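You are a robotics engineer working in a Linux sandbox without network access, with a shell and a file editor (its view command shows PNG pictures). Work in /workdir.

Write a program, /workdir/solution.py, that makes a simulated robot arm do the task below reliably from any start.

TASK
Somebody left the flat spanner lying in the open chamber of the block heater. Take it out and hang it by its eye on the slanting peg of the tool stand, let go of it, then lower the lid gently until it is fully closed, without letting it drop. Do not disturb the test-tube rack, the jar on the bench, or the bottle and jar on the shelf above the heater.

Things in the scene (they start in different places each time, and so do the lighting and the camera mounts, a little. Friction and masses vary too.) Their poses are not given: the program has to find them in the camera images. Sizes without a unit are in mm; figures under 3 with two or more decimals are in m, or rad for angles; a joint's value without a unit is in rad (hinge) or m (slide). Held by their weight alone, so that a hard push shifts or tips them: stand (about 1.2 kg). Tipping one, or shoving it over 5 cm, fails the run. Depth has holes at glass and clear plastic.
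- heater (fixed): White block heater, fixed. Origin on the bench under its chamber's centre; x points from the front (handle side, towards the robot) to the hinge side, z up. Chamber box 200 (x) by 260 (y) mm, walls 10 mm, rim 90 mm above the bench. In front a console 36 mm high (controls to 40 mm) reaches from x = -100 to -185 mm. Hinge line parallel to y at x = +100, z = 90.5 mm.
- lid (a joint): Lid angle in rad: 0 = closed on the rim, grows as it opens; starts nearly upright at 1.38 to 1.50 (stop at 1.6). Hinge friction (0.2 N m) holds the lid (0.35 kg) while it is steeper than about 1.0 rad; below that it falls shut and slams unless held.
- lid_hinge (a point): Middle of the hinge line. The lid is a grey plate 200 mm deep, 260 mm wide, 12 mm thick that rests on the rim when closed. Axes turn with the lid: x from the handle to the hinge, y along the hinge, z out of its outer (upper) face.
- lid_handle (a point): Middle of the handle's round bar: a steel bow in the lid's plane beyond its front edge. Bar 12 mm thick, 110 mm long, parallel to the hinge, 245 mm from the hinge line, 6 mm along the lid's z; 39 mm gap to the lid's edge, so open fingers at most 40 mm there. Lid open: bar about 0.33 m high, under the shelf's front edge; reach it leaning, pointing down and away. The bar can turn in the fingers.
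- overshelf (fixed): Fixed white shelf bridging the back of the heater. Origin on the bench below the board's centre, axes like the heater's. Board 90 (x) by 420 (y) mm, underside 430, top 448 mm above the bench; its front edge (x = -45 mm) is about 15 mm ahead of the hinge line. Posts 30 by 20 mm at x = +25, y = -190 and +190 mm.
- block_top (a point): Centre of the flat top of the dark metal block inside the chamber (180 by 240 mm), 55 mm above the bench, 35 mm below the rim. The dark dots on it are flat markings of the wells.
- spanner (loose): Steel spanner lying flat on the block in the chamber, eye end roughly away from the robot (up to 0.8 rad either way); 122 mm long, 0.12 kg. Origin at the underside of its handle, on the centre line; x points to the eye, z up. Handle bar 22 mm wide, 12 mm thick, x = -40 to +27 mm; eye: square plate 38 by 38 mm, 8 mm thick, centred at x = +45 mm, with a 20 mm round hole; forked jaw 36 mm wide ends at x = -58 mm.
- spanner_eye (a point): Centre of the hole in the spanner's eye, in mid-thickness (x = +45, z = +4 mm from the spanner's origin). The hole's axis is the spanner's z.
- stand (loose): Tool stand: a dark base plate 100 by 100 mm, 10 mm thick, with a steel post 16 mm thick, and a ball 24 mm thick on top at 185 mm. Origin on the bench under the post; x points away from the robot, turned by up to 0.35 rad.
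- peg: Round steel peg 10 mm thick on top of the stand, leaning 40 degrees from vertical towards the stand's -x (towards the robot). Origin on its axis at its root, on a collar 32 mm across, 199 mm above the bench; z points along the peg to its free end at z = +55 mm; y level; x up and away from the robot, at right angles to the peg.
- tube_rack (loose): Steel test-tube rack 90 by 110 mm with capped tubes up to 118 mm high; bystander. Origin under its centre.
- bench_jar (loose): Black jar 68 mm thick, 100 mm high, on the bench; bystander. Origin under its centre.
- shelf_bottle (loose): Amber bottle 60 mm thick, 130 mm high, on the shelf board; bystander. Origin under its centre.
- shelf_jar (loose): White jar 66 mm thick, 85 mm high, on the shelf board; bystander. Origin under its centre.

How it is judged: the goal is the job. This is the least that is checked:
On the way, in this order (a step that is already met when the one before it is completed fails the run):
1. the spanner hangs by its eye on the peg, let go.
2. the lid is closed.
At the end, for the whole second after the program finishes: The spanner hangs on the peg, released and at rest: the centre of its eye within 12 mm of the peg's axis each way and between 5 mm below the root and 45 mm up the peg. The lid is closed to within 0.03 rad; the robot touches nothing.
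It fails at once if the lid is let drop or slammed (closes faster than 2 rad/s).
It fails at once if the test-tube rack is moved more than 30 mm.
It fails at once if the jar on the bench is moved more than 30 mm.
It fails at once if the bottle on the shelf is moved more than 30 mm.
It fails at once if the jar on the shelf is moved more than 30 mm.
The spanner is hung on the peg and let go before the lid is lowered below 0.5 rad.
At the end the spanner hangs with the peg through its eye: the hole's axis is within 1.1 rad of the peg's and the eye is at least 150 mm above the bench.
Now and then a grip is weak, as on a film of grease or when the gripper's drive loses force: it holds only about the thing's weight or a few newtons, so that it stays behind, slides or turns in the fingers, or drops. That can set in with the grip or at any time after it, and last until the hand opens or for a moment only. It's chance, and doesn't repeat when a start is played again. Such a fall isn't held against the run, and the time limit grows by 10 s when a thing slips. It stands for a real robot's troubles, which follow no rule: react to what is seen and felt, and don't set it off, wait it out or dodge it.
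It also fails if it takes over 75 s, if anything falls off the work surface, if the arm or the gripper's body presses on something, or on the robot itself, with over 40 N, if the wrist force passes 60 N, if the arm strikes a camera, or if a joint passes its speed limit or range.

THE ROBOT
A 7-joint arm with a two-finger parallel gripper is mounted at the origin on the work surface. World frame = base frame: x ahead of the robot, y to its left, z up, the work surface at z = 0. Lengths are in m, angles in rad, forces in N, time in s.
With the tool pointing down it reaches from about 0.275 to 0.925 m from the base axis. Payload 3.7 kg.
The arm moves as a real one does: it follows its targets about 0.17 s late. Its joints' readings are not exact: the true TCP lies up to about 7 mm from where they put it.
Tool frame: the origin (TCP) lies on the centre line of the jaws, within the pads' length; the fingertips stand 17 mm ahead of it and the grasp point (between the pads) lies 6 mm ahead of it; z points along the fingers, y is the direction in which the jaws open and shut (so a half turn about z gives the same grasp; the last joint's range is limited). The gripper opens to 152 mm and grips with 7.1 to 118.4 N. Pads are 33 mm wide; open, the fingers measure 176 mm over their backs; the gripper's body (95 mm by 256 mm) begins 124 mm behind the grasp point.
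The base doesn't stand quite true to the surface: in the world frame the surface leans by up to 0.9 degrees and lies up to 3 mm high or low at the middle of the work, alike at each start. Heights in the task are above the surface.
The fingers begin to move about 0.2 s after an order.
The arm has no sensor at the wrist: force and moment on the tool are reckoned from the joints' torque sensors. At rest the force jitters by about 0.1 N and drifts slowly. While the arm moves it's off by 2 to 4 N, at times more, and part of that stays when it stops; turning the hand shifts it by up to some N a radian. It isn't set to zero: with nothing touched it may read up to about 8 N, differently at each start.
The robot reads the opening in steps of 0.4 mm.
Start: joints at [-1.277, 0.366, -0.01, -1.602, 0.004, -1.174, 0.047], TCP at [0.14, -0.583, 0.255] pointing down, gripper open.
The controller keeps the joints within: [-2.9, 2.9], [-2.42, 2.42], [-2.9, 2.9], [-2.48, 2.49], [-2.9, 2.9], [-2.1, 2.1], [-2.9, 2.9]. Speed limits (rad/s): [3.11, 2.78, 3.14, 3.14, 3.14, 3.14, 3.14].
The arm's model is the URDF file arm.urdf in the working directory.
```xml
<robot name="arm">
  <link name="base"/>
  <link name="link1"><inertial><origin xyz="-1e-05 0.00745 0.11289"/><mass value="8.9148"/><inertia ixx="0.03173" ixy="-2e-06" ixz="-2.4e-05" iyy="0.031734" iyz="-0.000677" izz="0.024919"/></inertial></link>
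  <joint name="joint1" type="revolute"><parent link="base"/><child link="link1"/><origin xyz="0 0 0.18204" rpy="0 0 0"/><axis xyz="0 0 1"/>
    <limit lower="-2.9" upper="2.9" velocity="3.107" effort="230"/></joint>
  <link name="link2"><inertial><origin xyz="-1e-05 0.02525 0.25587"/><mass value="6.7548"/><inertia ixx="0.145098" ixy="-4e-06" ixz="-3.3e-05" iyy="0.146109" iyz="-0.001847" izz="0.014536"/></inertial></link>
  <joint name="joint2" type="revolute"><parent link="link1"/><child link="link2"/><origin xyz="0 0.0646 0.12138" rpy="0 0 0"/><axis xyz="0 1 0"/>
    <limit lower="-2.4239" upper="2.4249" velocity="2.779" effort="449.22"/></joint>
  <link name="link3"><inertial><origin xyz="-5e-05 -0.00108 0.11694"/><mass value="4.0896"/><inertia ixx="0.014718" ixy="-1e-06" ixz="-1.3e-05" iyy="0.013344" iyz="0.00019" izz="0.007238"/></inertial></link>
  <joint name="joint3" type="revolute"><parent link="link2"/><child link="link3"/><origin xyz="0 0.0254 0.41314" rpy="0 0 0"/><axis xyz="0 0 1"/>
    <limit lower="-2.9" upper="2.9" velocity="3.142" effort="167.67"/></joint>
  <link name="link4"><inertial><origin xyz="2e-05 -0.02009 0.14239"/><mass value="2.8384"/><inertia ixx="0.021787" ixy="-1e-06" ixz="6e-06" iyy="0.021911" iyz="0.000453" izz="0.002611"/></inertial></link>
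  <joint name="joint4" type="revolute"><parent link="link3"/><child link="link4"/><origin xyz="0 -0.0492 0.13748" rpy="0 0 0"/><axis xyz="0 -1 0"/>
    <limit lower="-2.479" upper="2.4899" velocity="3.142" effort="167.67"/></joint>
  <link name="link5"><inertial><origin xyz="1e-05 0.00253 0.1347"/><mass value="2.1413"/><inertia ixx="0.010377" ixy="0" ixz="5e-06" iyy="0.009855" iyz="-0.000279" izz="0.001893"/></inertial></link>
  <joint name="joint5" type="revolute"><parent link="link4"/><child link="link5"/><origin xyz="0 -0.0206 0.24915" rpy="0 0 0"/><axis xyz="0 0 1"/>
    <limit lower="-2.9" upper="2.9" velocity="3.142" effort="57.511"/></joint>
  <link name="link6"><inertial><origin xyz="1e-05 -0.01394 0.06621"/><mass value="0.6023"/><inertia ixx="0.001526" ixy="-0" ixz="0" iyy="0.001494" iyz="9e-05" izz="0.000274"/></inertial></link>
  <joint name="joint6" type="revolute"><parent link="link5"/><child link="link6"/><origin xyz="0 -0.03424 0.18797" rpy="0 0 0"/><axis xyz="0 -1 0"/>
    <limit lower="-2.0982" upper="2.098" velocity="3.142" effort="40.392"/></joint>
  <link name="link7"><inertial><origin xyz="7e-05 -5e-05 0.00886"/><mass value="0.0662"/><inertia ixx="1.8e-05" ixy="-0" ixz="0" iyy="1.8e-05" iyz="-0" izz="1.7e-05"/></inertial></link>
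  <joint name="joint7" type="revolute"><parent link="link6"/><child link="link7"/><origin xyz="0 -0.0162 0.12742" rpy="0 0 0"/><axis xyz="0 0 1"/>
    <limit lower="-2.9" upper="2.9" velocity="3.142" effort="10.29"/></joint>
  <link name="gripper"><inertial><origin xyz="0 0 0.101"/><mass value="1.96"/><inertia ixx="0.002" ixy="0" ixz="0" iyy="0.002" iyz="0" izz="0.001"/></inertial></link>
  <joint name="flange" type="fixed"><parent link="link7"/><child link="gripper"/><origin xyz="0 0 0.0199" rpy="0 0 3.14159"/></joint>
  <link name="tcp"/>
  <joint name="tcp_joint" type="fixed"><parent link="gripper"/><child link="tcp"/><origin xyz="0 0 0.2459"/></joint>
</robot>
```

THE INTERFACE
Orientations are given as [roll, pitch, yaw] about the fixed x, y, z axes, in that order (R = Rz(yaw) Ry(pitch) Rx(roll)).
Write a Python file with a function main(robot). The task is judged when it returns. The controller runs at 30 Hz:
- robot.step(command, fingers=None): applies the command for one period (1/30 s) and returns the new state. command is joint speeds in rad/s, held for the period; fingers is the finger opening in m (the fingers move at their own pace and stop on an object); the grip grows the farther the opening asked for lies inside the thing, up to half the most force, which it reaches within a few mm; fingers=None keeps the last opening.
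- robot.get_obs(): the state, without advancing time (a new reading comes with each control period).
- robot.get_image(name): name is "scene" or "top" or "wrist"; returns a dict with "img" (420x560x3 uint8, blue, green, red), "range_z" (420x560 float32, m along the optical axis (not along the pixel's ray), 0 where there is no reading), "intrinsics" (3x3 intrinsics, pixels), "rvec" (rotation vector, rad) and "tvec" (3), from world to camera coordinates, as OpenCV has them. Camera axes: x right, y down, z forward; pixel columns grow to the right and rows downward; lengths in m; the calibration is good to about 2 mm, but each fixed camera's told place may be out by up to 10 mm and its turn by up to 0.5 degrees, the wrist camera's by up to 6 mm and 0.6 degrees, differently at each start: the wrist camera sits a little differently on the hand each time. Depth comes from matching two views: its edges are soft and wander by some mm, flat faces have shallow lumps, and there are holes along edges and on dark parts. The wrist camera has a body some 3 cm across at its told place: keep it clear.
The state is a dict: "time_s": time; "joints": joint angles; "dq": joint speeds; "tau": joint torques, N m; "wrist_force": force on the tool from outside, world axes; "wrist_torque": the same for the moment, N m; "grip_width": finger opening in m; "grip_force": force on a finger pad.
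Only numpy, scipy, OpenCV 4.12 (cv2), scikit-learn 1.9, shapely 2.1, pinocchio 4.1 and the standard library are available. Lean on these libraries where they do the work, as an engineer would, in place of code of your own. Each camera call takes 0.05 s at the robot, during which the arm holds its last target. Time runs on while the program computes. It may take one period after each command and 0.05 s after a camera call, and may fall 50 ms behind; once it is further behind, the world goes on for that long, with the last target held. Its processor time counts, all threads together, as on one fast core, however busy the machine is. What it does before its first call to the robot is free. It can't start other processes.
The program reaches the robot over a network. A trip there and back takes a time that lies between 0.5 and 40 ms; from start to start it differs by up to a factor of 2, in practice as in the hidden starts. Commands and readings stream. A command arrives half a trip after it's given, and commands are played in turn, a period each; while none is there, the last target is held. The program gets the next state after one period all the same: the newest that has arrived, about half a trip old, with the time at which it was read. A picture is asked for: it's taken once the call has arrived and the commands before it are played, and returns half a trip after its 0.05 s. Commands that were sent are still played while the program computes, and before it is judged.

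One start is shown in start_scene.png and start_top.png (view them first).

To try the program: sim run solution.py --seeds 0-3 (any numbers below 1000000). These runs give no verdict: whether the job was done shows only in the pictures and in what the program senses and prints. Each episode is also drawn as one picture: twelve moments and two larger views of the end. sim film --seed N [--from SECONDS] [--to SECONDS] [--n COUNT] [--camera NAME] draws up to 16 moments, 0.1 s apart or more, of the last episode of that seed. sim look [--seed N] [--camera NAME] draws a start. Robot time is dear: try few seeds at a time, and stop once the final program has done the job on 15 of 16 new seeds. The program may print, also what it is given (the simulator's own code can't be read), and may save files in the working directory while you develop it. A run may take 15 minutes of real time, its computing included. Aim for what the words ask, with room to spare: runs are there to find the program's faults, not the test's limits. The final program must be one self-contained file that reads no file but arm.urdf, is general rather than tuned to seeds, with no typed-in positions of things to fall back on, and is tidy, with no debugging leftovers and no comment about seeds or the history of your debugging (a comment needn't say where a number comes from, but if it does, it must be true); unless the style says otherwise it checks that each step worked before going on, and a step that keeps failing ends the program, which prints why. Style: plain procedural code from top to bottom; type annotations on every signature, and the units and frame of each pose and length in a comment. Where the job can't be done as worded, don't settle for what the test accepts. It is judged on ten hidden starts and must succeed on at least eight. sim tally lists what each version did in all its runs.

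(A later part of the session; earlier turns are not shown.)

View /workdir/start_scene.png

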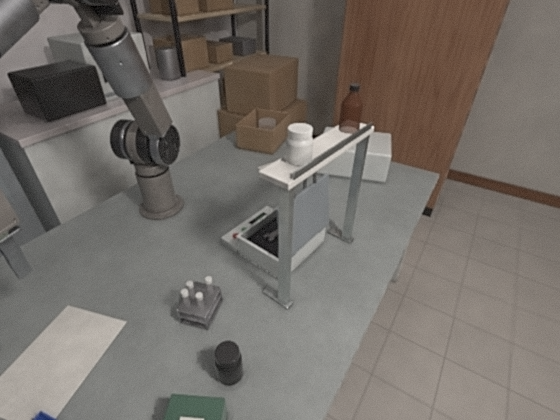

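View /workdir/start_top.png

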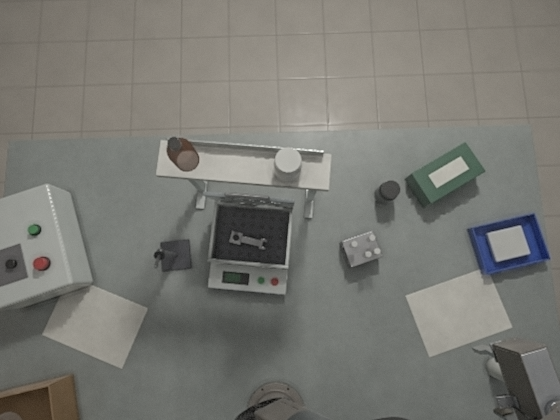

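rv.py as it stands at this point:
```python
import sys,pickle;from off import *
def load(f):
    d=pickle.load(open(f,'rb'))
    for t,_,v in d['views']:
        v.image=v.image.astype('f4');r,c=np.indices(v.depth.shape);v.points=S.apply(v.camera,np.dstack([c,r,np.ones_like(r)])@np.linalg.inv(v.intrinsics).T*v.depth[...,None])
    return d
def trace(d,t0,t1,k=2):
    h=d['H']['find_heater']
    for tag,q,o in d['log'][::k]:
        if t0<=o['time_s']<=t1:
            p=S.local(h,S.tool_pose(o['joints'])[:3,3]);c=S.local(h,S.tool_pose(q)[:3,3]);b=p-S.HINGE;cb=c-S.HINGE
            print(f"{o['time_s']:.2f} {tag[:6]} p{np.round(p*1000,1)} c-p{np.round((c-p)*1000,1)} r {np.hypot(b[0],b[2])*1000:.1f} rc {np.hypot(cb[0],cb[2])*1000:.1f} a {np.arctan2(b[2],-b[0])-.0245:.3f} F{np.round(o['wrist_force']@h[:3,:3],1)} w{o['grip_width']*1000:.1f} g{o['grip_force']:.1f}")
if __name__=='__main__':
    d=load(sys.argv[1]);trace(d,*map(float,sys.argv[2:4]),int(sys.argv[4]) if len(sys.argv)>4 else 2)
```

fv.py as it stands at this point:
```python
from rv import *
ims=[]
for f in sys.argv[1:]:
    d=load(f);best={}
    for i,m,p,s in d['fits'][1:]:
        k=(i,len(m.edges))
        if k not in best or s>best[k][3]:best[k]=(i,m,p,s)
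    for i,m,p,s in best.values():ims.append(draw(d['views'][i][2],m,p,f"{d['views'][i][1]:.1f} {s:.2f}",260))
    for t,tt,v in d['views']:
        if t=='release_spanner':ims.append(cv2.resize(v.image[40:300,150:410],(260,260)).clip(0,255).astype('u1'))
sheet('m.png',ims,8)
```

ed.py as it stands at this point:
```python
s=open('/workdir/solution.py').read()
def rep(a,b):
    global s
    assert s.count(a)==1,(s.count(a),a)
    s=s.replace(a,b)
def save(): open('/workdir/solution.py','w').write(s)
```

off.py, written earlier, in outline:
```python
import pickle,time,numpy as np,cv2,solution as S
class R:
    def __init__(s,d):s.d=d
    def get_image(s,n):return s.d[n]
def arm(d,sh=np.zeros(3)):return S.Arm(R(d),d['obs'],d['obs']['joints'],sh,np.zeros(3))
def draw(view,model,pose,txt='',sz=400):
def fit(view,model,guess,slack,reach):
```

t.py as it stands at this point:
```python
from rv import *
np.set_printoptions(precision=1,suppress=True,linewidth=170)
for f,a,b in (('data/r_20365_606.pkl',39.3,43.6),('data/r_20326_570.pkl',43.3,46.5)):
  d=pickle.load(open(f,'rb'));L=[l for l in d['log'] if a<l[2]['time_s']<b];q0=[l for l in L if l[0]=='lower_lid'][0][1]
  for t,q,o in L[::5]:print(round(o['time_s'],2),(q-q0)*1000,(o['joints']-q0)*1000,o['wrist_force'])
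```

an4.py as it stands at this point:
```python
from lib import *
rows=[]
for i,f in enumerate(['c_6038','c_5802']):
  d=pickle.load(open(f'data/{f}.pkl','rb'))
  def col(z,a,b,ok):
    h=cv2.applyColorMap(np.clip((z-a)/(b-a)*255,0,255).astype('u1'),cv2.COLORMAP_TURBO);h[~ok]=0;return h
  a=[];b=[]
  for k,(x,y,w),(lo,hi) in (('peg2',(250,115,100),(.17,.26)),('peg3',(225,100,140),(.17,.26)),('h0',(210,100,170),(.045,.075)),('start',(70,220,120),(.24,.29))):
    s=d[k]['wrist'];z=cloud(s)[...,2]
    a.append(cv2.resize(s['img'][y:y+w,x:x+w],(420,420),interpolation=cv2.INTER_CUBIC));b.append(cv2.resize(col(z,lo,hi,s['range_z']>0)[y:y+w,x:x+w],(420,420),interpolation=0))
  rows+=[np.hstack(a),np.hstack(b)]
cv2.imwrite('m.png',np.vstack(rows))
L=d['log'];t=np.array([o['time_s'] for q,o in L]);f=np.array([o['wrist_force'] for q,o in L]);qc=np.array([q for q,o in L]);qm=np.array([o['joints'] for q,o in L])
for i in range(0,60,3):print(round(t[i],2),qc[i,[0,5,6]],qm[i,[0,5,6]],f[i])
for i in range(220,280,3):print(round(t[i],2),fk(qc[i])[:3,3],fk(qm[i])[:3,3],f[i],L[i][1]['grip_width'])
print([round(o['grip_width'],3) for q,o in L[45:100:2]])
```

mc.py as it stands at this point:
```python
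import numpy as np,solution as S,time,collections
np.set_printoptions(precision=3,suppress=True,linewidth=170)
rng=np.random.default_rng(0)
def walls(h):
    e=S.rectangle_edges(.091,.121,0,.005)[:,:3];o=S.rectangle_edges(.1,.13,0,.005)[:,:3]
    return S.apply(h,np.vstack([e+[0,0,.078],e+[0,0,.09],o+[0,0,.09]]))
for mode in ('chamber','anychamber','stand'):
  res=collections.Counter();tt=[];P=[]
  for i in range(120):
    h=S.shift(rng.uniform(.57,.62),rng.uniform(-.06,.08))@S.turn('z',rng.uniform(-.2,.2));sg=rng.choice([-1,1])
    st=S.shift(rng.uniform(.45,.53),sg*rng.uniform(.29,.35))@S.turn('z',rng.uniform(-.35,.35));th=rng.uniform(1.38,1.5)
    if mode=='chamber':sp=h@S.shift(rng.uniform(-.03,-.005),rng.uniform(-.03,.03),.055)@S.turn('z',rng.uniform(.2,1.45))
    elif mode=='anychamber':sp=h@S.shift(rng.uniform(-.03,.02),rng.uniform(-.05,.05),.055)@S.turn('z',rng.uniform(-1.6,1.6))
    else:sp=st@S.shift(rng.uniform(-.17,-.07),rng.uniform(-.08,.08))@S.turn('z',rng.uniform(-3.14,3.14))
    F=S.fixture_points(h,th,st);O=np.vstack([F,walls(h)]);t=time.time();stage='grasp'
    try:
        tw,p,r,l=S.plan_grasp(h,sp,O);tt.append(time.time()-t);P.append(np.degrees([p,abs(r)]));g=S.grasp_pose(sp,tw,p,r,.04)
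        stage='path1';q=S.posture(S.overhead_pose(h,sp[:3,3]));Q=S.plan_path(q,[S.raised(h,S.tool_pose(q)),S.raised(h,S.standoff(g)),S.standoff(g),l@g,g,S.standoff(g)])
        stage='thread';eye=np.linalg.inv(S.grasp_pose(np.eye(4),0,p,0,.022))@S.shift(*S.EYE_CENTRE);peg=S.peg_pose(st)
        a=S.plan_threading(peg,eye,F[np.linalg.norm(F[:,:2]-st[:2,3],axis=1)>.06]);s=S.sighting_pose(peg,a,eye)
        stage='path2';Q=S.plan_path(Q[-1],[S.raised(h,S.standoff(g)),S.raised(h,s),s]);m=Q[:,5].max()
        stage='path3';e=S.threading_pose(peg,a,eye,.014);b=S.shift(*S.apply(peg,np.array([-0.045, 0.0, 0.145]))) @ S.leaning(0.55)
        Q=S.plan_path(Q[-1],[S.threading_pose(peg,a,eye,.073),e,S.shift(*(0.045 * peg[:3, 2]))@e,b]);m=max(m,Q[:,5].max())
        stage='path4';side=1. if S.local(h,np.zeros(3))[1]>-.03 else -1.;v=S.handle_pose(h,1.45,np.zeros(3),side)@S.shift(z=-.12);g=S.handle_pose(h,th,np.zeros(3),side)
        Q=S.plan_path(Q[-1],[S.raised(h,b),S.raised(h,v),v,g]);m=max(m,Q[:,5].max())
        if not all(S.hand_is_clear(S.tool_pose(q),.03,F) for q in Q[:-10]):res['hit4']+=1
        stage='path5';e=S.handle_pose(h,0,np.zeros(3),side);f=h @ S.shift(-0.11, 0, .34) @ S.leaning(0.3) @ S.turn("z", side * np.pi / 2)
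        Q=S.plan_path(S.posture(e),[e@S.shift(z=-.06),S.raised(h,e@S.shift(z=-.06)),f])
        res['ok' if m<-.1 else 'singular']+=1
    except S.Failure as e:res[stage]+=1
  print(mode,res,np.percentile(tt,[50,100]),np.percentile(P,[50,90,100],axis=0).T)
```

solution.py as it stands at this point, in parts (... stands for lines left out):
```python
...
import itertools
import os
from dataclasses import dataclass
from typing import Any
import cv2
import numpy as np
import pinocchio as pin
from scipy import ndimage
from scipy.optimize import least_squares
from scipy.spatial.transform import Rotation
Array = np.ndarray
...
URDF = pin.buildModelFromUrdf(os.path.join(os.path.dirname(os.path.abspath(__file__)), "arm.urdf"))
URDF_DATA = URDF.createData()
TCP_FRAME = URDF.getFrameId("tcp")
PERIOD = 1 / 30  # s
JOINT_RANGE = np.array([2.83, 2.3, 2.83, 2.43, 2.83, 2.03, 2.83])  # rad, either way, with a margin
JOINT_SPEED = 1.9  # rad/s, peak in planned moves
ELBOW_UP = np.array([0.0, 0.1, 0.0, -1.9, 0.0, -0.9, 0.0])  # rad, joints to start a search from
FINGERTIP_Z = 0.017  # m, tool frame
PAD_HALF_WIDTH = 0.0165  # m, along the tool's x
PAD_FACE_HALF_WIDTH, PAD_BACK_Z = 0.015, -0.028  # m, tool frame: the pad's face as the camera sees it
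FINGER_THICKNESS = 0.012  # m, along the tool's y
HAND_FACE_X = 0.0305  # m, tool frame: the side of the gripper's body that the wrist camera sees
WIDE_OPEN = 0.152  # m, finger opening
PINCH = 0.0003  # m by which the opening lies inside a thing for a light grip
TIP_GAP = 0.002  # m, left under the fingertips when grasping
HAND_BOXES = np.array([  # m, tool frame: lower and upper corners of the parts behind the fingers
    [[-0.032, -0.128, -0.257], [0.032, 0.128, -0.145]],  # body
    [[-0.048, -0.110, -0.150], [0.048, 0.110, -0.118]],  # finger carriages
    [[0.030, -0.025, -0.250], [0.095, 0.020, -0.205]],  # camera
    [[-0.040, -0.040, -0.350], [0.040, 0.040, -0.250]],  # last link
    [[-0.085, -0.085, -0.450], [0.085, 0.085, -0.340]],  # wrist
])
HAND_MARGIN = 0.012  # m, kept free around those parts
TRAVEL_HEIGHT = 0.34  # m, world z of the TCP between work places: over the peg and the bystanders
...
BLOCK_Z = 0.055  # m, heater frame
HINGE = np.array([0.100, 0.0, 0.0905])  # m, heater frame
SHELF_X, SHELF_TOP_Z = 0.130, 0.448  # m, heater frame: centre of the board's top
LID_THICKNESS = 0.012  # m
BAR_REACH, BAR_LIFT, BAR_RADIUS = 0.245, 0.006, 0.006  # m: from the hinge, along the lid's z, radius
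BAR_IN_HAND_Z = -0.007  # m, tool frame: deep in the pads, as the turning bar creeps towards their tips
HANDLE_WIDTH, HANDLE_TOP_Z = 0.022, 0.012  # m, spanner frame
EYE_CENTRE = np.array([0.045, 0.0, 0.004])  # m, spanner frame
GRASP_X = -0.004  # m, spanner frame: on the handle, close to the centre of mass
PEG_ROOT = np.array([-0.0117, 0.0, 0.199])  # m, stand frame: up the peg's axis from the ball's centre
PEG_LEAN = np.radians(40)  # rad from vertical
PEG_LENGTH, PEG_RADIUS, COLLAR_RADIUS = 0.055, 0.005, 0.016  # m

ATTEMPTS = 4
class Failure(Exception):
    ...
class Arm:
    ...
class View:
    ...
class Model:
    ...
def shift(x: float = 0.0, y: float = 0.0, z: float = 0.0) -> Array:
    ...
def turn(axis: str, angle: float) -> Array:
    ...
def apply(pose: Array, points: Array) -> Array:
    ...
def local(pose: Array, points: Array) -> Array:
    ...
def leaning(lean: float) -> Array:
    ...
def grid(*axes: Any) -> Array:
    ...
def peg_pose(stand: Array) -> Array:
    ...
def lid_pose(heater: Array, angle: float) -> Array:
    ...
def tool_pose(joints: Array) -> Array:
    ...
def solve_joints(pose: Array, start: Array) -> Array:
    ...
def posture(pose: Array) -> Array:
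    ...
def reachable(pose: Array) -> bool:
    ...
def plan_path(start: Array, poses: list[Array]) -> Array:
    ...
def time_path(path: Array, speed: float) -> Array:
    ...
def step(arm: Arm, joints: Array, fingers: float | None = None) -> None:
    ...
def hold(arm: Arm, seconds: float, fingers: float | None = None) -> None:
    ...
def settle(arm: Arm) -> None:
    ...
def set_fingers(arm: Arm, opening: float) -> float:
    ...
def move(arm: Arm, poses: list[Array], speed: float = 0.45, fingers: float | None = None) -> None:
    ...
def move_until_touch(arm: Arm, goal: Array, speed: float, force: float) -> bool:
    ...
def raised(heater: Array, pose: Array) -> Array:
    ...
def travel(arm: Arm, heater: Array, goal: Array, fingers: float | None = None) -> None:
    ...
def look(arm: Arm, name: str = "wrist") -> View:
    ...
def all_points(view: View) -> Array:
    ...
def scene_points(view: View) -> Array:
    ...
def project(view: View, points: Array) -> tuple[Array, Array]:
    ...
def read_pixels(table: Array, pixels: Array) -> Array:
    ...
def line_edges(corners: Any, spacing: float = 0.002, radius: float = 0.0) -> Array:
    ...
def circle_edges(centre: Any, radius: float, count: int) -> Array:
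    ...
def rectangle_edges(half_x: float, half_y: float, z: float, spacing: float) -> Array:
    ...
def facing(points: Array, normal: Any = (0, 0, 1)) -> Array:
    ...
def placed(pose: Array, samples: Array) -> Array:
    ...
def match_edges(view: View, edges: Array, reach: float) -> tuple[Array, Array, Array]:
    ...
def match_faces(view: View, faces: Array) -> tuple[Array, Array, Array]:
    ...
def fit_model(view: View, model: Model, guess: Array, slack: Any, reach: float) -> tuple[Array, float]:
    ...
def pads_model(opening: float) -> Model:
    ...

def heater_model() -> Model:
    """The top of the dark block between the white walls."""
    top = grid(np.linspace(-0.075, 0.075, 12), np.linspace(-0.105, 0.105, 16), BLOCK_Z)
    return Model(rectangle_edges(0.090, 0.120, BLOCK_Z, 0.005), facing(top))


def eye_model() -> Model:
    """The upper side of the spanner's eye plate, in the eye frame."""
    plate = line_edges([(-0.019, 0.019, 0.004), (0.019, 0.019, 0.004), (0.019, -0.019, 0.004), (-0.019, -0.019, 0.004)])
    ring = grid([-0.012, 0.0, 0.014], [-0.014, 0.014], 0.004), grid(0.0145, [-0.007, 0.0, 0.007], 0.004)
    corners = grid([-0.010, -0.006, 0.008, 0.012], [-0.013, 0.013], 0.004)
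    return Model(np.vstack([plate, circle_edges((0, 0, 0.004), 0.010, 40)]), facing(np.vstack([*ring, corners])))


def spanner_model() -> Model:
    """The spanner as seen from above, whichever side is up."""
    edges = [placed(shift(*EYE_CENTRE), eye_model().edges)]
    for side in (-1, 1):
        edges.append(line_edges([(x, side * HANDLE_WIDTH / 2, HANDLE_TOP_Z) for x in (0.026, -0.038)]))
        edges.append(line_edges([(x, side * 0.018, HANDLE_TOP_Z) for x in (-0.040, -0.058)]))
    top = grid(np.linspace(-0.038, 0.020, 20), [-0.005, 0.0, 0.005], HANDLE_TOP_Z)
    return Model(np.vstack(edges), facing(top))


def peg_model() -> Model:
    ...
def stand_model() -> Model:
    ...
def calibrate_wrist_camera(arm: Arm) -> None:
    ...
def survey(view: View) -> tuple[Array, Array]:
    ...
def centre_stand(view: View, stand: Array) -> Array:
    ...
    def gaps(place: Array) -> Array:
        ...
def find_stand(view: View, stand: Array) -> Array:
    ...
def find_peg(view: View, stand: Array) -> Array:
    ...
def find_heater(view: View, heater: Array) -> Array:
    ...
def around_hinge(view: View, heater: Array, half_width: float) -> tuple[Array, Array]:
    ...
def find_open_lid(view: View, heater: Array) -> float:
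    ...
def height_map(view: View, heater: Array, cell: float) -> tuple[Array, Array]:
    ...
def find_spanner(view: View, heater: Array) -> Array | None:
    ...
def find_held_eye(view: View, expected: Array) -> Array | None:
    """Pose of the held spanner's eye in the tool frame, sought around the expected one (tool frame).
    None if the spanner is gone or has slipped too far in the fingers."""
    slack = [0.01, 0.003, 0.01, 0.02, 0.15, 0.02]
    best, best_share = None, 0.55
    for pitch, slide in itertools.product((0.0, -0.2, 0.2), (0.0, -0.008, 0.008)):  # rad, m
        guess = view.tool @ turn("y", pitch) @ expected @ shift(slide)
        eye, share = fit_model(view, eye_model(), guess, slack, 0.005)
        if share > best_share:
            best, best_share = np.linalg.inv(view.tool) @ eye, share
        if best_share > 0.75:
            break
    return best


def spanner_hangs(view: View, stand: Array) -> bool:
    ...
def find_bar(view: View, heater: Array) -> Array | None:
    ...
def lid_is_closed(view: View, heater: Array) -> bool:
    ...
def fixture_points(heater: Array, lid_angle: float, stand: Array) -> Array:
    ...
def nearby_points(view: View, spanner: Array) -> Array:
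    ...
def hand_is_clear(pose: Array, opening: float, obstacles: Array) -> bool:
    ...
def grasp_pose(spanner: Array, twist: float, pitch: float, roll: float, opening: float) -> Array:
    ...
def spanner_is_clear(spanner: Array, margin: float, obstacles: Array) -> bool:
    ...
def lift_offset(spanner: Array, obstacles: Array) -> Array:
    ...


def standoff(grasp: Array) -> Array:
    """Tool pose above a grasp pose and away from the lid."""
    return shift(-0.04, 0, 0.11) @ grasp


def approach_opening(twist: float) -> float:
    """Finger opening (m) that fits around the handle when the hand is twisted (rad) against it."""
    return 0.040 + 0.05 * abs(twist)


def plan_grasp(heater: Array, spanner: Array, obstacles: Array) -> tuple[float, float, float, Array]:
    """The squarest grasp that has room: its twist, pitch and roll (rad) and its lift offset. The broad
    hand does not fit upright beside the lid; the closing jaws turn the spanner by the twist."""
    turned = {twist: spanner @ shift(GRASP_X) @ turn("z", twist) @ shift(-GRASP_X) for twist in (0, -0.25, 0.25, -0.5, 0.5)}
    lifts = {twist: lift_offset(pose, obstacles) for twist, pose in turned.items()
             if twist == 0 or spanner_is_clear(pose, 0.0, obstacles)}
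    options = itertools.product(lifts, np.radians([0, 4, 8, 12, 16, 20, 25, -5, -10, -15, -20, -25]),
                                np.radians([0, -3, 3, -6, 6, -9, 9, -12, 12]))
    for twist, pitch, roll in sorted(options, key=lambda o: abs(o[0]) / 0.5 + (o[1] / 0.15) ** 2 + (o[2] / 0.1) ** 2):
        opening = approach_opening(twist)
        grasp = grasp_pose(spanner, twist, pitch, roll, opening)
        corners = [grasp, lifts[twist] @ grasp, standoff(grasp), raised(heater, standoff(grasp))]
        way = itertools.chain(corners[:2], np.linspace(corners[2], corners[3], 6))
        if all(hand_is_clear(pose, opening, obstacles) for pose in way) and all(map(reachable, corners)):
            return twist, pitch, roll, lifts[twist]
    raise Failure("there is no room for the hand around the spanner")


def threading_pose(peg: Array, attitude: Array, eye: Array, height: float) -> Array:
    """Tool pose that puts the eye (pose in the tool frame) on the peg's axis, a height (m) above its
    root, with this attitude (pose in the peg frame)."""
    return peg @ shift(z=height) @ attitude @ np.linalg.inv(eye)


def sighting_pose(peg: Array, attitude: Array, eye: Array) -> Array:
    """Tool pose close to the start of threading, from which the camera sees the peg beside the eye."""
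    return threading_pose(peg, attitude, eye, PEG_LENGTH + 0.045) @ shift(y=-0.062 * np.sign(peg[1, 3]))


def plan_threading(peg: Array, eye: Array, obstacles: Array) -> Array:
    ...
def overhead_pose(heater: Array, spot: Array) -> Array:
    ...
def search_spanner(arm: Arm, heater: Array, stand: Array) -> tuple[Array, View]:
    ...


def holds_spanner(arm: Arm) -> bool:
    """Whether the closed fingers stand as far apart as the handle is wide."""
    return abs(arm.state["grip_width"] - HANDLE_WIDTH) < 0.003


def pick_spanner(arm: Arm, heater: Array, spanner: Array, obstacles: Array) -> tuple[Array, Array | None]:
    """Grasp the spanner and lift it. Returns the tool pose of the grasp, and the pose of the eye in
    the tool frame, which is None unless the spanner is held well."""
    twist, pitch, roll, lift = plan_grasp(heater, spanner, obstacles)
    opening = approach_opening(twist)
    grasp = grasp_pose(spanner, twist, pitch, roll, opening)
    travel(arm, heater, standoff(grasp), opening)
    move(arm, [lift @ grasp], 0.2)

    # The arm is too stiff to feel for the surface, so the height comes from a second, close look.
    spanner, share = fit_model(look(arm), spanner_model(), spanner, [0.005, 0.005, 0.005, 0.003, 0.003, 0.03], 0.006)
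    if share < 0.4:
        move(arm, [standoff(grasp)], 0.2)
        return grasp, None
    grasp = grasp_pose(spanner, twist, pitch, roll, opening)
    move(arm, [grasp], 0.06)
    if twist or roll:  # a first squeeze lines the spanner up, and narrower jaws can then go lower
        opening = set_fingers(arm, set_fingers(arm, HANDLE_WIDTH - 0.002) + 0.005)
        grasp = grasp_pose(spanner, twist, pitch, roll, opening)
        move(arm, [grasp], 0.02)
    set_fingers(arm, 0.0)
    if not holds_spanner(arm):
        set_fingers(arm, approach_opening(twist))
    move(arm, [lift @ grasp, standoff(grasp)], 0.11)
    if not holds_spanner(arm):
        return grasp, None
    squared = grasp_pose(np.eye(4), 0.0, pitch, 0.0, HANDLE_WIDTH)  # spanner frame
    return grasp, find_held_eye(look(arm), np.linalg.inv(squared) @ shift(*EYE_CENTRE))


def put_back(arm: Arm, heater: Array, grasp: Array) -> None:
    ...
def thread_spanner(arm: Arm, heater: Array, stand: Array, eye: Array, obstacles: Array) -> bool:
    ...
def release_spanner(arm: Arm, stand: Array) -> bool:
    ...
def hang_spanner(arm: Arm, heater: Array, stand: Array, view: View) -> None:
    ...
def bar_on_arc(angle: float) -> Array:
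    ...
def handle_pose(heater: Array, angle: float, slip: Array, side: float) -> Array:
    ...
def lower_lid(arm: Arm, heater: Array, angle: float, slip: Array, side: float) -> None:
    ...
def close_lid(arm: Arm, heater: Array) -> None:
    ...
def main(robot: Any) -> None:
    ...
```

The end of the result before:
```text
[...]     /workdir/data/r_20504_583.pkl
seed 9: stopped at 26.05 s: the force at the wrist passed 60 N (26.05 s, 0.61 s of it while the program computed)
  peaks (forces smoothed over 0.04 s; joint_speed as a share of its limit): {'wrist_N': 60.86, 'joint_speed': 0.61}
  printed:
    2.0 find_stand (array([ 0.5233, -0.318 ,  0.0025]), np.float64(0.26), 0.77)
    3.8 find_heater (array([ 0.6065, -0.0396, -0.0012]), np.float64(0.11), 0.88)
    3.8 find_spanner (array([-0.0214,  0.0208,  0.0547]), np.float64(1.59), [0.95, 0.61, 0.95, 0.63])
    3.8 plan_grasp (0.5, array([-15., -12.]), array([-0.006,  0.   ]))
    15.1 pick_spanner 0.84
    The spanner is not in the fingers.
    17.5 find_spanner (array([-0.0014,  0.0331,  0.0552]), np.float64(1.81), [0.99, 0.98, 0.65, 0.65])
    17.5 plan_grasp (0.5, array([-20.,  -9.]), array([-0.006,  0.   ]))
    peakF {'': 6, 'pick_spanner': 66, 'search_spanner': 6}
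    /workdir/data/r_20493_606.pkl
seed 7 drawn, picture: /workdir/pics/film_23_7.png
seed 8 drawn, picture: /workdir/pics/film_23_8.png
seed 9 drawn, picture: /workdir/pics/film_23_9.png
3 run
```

```bash
cd /workdir; python3 rv.py data/r_20493_606.pkl 10 13.5 4; python3 rv.py data/r_20493_606.pkl 24 26.5 3; sim film --seed 9 --from 9.5 --to 26 --n 16 --camera wrist; python3 fv.py data/r_20502_593.pkl data/r_20504_583.pkl
```

View /workdir/m.png

```text
10.09 pick_s p[-28.   19.1  86. ] c-p[-0.7  0.2 -0.9] r 128.1 rc 128.9 a -0.060 F[-4.5 -0.1 -1.9] w20.5 g0.0
10.22 pick_s p[-28.   19.1  86. ] c-p[-0.7  0.2 -0.9] r 128.1 rc 128.9 a -0.060 F[-4.6 -0.1 -1.9] w20.1 g0.0
10.36 pick_s p[-28.   19.1  86. ] c-p[-0.7  0.2 -0.9] r 128.1 rc 128.9 a -0.060 F[-4.4  0.  -2. ] w20.1 g0.0
10.49 pick_s p[-28.1  19.1  86. ] c-p[-0.7  0.2 -0.9] r 128.1 rc 128.9 a -0.060 F[-4.5  0.2 -1.7] w20.5 g0.0
10.62 pick_s p[-28.   19.1  86. ] c-p[-0.7  0.2 -0.9] r 128.1 rc 128.9 a -0.060 F[-4.6 -0.  -2. ] w24.9 g0.0
10.76 pick_s p[-28.   19.1  86. ] c-p[-0.7  0.2 -0.9] r 128.1 rc 128.9 a -0.060 F[-4.5 -0.  -1.6] w24.9 g0.0
10.89 pick_s p[-28.1  19.1  85.8] c-p[-0.7  0.2 -2.1] r 128.2 rc 128.9 a -0.061 F[-4.4  0.4 -1.6] w24.9 g0.0
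11.03 pick_s p[-27.6  19.2  84.8] c-p[-1.1  0.2 -3.4] r 127.8 rc 129.1 a -0.069 F[-4.6 -0.6  0.6] w24.9 g1.6
11.16 pick_s p[-26.1  19.5  84.1] c-p[-2.7 -0.1 -3.1] r 126.3 rc 129.1 a -0.075 F[-10.3  -1.   24.4] w24.9 g12.2
11.29 pick_s p[-24.9  19.7  84. ] c-p[-3.8 -0.3 -3. ] r 125.1 rc 129.1 a -0.077 F[-10.2  -1.7  30.6] w24.9 g14.4
11.43 pick_s p[-24.7  19.7  84. ] c-p[-4.  -0.3 -3. ] r 124.9 rc 129.1 a -0.077 F[-9.8 -1.8 30.4] w24.9 g14.5
11.56 pick_s p[-24.7  19.7  84. ] c-p[-4.1 -0.3 -3. ] r 124.9 rc 129.1 a -0.077 F[-9.8 -1.6 30.3] w24.9 g14.5
11.69 pick_s p[-24.7  19.7  84. ] c-p[-4.  -0.3 -3. ] r 124.9 rc 129.1 a -0.077 F[-9.9 -1.7 30.4] w24.9 g14.5
11.82 pick_s p[-24.7  19.7  84. ] c-p[-4.1 -0.3 -3. ] r 124.9 rc 129.1 a -0.077 F[-10.1  -1.7  30.2] w24.9 g14.5
11.96 pick_s p[-24.7  19.7  84. ] c-p[-4.1 -0.3 -3. ] r 124.9 rc 129.1 a -0.077 F[-9.9 -1.7 30.3] w24.9 g14.5
12.09 pick_s p[-24.7  19.7  84. ] c-p[-4.1 -0.3 -3. ] r 124.9 rc 129.1 a -0.077 F[-10.1  -1.8  30.3] w24.9 g14.5
12.22 pick_s p[-24.9  19.7  83.8] c-p[-3.9 -0.3 -2.9] r 125.1 rc 129.1 a -0.078 F[-7.5 -2.3 13.7] w21.6 g7.0
12.36 pick_s p[-23.5  20.5  84.2] c-p[-5.3 -1.  -3.2] r 123.7 rc 129.1 a -0.076 F[-8.7 -2.4 46.3] w3.0 g45.7
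12.49 pick_s p[-23.5  20.4  84.2] c-p[-5.3 -1.  -3.2] r 123.6 rc 129.1 a -0.076 F[-10.8  -3.3  53. ] w1.5 g52.6
12.62 pick_s p[-23.5  20.4  84.2] c-p[-5.3 -1.  -3.3] r 123.6 rc 129.1 a -0.076 F[-10.7  -3.2  52.7] w1.5 g52.5
12.76 pick_s p[-23.5  20.4  84.2] c-p[-5.3 -1.  -3.3] r 123.6 rc 129.1 a -0.076 F[-10.8  -3.4  52.8] w1.5 g52.6
12.89 pick_s p[-24.   20.2  83.8] c-p[-4.7 -0.8 -2.9] r 124.2 rc 129.1 a -0.078 F[-6.7 -2.2 15.6] w10.8 g8.3
13.03 pick_s p[-26.1  20.2  82.1] c-p[-2.6 -0.7 -1.1] r 126.4 rc 129.1 a -0.091 F[-4.7 -0.9 -2.2] w38.7 g0.0
13.16 pick_s p[-20.7  23.   83.7] c-p[-8.1 -3.6 -2.7] r 120.9 rc 129.1 a -0.081 F[ 9.5 23.4 41.3] w61.8 g22.0
13.29 pick_s p[-19.7  23.7  84. ] c-p[-9.1 -4.3 -3. ] r 119.9 rc 129.1 a -0.079 F[10.  19.3 47.1] w64.4 g25.3
13.43 pick_s p[-19.6  23.7  84. ] c-p[-9.1 -4.3 -2.9] r 119.8 rc 129.1 a -0.079 F[ 9.6 19.8 47.8] w64.7 g25.5
24.09 pick_s p[-6.8 31.5 84.9] c-p[-1.1  0.2 -0.9] r 106.9 rc 108.1 a -0.077 F[-6.8 -1.1 17.2] w20.5 g13.6
24.19 pick_s p[-6.8 31.5 84.9] c-p[-1.1  0.2 -0.9] r 106.9 rc 108.1 a -0.077 F[-7.1 -1.2 17.2] w20.5 g13.7
24.29 pick_s p[-6.8 31.5 84.9] c-p[-1.1  0.2 -0.9] r 106.9 rc 108.1 a -0.077 F[-6.7 -1.2 17. ] w20.8 g10.8
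24.39 pick_s p[-7.  31.5 84.8] c-p[-1.   0.2 -0.8] r 107.1 rc 108.1 a -0.078 F[-6.4 -2.   7.2] w24.9 g4.4
24.49 pick_s p[-6.9 31.5 84.8] c-p[-1.   0.2 -0.8] r 107.1 rc 108.1 a -0.078 F[-5.5 -1.2  6.7] w25.3 g4.0
24.59 pick_s p[-6.9 31.5 84.8] c-p[-1.   0.2 -0.8] r 107.1 rc 108.1 a -0.078 F[-5.9 -1.6  6.7] w25.3 g4.0
24.69 pick_s p[-6.9 31.5 84.8] c-p[-1.   0.2 -2.1] r 107.1 rc 108.2 a -0.078 F[-5.9 -1.5  6.7] w25.3 g4.0
24.79 pick_s p[-6.4 31.4 85. ] c-p[-1.5  0.3 -3.9] r 106.6 rc 108.3 a -0.076 F[-6.2 -0.7  3.3] w25.3 g2.1
24.89 pick_s p[-6.1 31.6 84.6] c-p[-1.9  0.1 -3.6] r 106.2 rc 108.4 a -0.080 F[-8.3  0.1 12.4] w25.3 g7.2
24.99 pick_s p[-5.2 31.6 84.2] c-p[-2.8  0.1 -3.3] r 105.4 rc 108.4 a -0.084 F[-9.6 -0.2 18.6] w25.3 g10.2
25.09 pick_s p[-4.8 31.6 84.2] c-p[-3.1  0.1 -3.3] r 105.0 rc 108.4 a -0.085 F[-10.1  -0.1  18.4] w25.3 g10.5
25.19 pick_s p[-4.7 31.6 84.2] c-p[-3.2  0.1 -3.3] r 104.9 rc 108.4 a -0.085 F[-9.8  0.6 18.7] w25.3 g10.4
25.29 pick_s p[-4.7 31.6 84.2] c-p[-3.2  0.1 -3.3] r 104.9 rc 108.4 a -0.085 F[-10.    0.5  18.5] w25.3 g10.5
25.39 pick_s p[-4.7 31.6 84.2] c-p[-3.2  0.1 -3.3] r 104.9 rc 108.4 a -0.085 F[-9.9  0.5 18.6] w25.3 g10.5
25.49 pick_s p[-4.7 31.6 84.2] c-p[-3.2  0.1 -3.3] r 104.9 rc 108.4 a -0.085 F[-10.    0.3  18.6] w25.3 g10.5
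25.59 pick_s p[-4.7 31.6 84.2] c-p[-3.2  0.1 -3.3] r 104.9 rc 108.4 a -0.085 F[-10.    0.3  18.5] w25.3 g10.5
25.69 pick_s p[-4.7 31.6 84.2] c-p[-3.2  0.1 -3.3] r 104.9 rc 108.4 a -0.085 F[-10.    0.3  18.9] w25.3 g10.5
25.79 pick_s p[-4.7 31.6 84.2] c-p[-3.2  0.1 -3.3] r 104.9 rc 108.4 a -0.085 F[-9.9  0.3 18.6] w25.3 g10.5
25.89 pick_s p[-4.7 31.6 84.2] c-p[-3.2  0.1 -3.3] r 104.9 rc 108.4 a -0.085 F[-10.    0.3  18.6] w25.3 g10.5
25.99 pick_s p[-3.7 32.2 84.6] c-p[-4.3 -0.5 -3.7] r 103.9 rc 108.4 a -0.081 F[-8.6 -3.7 46.2] w16.7 g34.8
picture: /workdir/pics/part_0_9.png
```

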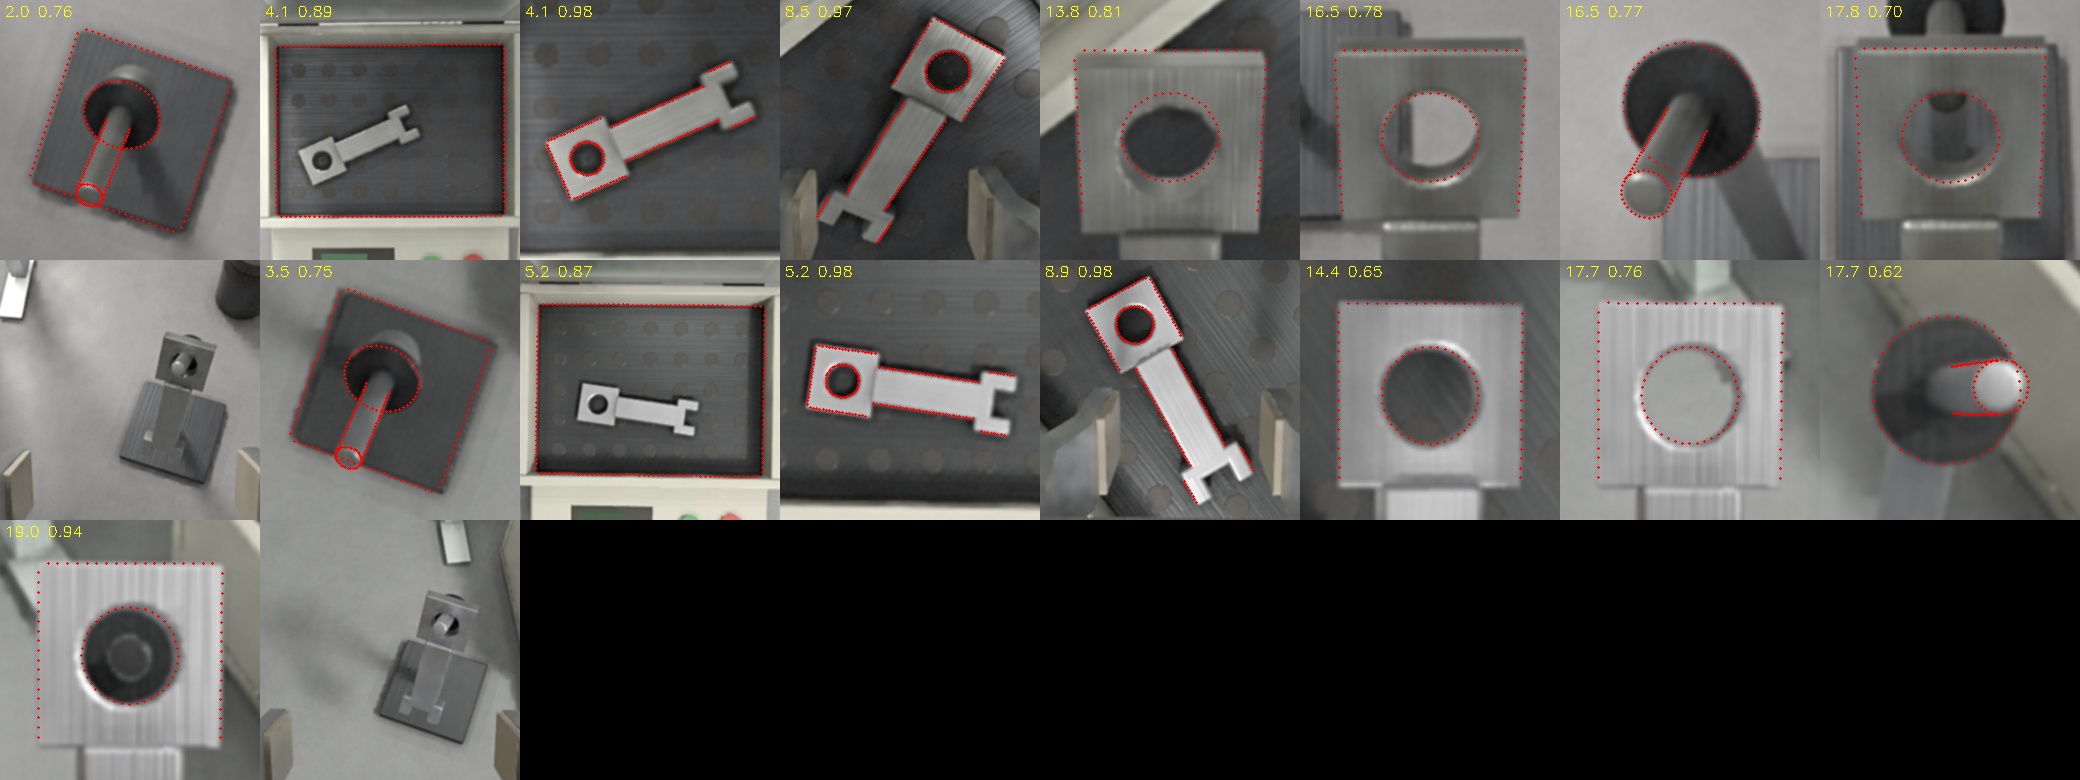

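```bash
cd /workdir; python3 - <<'E'
from ed import *
import ed
def block(a,b,new):
    i=ed.s.index(a);j=ed.s.index(b,i);ed.s=ed.s[:i]+new+ed.s[j:]
block("def approach_opening(","def threading_pose(",'''def approach_opening(twist: float) -> float:
    """Finger opening (m) that fits around the spanner when the hand is twisted (rad) against it."""
    width = HANDLE_WIDTH if abs(twist) < 0.3 else EYE_WIDTH
    return width / np.cos(twist) + 0.040 * np.tan(abs(twist)) + 0.014


def plan_grasp(heater: Array, spanner: Array, obstacles: Array) -> tuple[float, float, float, Array]:
    """The squarest grasp that has room: its twist, pitch and roll (rad) and its lift offset. The broad
    hand does not fit upright beside the lid; the closing jaws turn the spanner by the twist."""
    options = []
    for twist in (0.0, -0.25, 0.25, -0.5, 0.5, -0.7, 0.7, -0.85, 0.85):
        turned = spanner @ shift(GRASP_X) @ turn("z", twist) @ shift(-GRASP_X)
        if twist and not spanner_is_clear(turned, 0.0, obstacles):
            continue
        lift = lift_offset(turned, obstacles)
        most_roll = 0.0045 / (approach_opening(twist) + 0.008)  # rad; more, and a finger rides over the handle
        for pitch, share in itertools.product(np.radians(np.arange(-24, 25, 3)), (0.0, -0.5, 0.5, -1.0, 1.0)):
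            options.append((abs(twist) / 0.5 + (pitch / 0.15) ** 2 + share ** 2, twist, pitch, share * most_roll, lift))
    for _, twist, pitch, roll, lift in sorted(options, key=lambda option: option[0]):
        opening = approach_opening(twist)
        grasp = grasp_pose(spanner, twist, pitch, roll, opening)
        corners = [grasp, lift @ grasp, standoff(grasp), raised(heater, standoff(grasp))]
        way = itertools.chain(corners[:2], np.linspace(corners[2], corners[3], 6))
        if all(hand_is_clear(pose, opening, obstacles) for pose in way) and all(map(reachable, corners)):
            return twist, pitch, roll, lift
    raise Failure("there is no room for the hand around the spanner")


''')
rep("EYE_CENTRE =","EYE_WIDTH, EYE_THICKNESS, HOLE_RADIUS = 0.038, 0.008, 0.010  # m\nEYE_CENTRE =")
block("    if twist or roll:","    move(arm, [lift @ grasp, standoff",'''    if not close_on_handle(arm, opening):
        set_fingers(arm, opening)
''')
rep("def pick_spanner(",'''def close_on_handle(arm: Arm, opening: float) -> bool:
    """Close the fingers from this opening (m) slowly enough to stop if they jam on the spanner,
    and then grip it firmly. Returns whether they hold its handle."""
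    rest = arm.state["wrist_force"]  # N, world
    for order in [*np.arange(opening, HANDLE_WIDTH, -0.06 * PERIOD), *[HANDLE_WIDTH - 0.002] * 9]:  # m
        step(arm, arm.target, order)
        if np.linalg.norm(arm.state["wrist_force"] - rest) > 22.0:
            return False
    if holds_spanner(arm) and arm.state["grip_force"] > 2.0:
        hold(arm, 0.2, 0.0)
        return holds_spanner(arm)
    return False


def pick_spanner(''')
block("def eye_model(","def spanner_model(",'''def eye_model(to_camera: Array) -> Model:
    """The spanner's eye plate in the eye frame, seen from the direction to_camera (eye frame)."""
    half, top = EYE_WIDTH / 2, EYE_THICKNESS / 2
    outline = line_edges([(-half, -half, top), (half, -half, top), (half, half, top), (-half, half, top)])
    hole = circle_edges((0, 0, top), HOLE_RADIUS, 40) * [1, 1, 1, -1, -1, -1, 1]
    upper = np.vstack([outline, hole])  # the metal is on the left of each edge's direction
    side_shows = np.cross(upper[:, 3:6], (0, 0, 1)) @ to_camera > 0.15
    faces = [grid([-0.012, -0.008, 0.0, 0.008, 0.014], [-0.014, 0.014], top), grid(0.0145, [-0.007, 0.0, 0.007], top)]
    return Model(np.vstack([upper, placed(shift(z=-EYE_THICKNESS), upper[side_shows])]), facing(np.vstack(faces)))


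''')
rep("eye_model().edges","eye_model(np.array([0.0, 0.0, 1.0])).edges")
block("    for pitch, slide in itertools.product((0.0, -0.2, 0.2)","        if share > best_share",'''    for pitch, slide in itertools.product((0.0, -0.2, 0.2), (0.0, -0.004, 0.004, -0.01, 0.01, -0.017, 0.017)):  # rad, m
        guess = view.tool @ turn("y", pitch) @ expected @ shift(slide)
        to_camera = local(guess, view.camera[:3, 3])
        eye, share = fit_model(view, eye_model(to_camera / np.linalg.norm(to_camera)), guess, slack, 0.004)
''')
rep("if best_share > 0.75:","if best_share > 0.8:")
save()
E
sed -i 's/rng.uniform(.2,1.45)/rng.uniform(.2,2.2)/; s/rng.uniform(-.03,.03),.055/rng.uniform(-.045,.045),.055/; s/rng.uniform(-1.6,1.6)/rng.uniform(-3.1,3.1)/; s/np.degrees(\[p,abs(r)\])/np.degrees([abs(tw),abs(p),abs(r)])/' mc.py; python3 mc.py
cat > t.py <<'E'
from rv import *
import off
ims=[]
for f in ['r_20502_593','r_20504_583','r_20365_606','r_20326_570']:
    d=load(f'data/{f}.pkl');seen={}
    for i,m,p,s in d['fits']:
        if len(m.faces)<25:seen.setdefault(i,p)
    for i,p in seen.items():
        v=d['views'][i][2];e0=np.linalg.inv(v.tool)@p;sh=[]
        def ft(*a):
            r=ofit(*a);sh.append(r[1]);return r
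        S.fit_model=ft
        e=S.find_held_eye(v,e0@S.shift(.002,0,.002));c=S.local(v.tool@e,v.camera[:3,3])
        print(f,i,e[:3,3]*1000,np.degrees(np.arctan2(e[2,0],e[0,0])).round(1),max(sh),len(sh))
        if f=='r_20502_593' or len(ims)<8:ims.append(draw(v,S.eye_model(c/np.linalg.norm(c)),v.tool@e,'',300))
sheet('m.png',ims)
E
python3 t.py
```

View /workdir/m.png

```text
chamber Counter({'ok': 119, 'grasp': 1}) [0.023 0.075] [[28.648 48.701 48.701]
 [ 9.    12.    21.   ]
 [ 0.     2.93   4.695]]
anychamber Counter({'ok': 118, 'grasp': 2}) [0.035 0.129] [[28.648 48.701 48.701]
 [ 9.    15.    24.   ]
 [ 0.     2.93   5.86 ]]
stand Counter({'ok': 120}) [0.005 0.065] [[ 0.    28.648 48.701]
 [ 0.     6.    15.   ]
 [ 0.     2.347  5.86 ]]
r_20502_593 5 [52.7355 -0.5493  2.2549] -18.6 0.7322834645669292 21
r_20502_593 6 [52.3484 -0.3037  1.7748] -19.2 0.7596899224806202 21
r_20502_593 7 [52.3848 -0.566   1.544 ] -16.8 0.6639344262295082 21
r_20504_583 5 [48.3768  0.0338 24.4318] 7.4 0.7692307692307693 21
r_20504_583 6 [48.3488  0.1457 24.7719] 8.4 0.9574468085106383 1
r_20504_583 7 [48.6177  0.3417 24.2796] 7.7 0.9230769230769231 1
r_20365_606 5 [40.816  -0.9766 28.647 ] 12.8 0.9230769230769231 2
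r_20365_606 9 [48.6542 -0.7817 19.8775] 1.7 0.7704918032786885 21
r_20365_606 10 [47.8545 -0.499  19.148 ] 4.2 0.7978723404255319 21
r_20365_606 11 [48.1372 -0.5662 19.2703] 2.4 0.8404255319148937 1
r_20326_570 5 [46.7303 -1.6183 30.0634] 11.0 0.9893617021276596 1
r_20326_570 9 [49.9465 -0.3963 21.6893] 8.3 0.9787234042553191 1
r_20326_570 10 [49.4551  0.1038 21.2985] 7.6 0.9468085106382979 1
r_20326_570 11 [49.9673 -0.3435 21.3238] 8.4 0.8936170212765957 1
```

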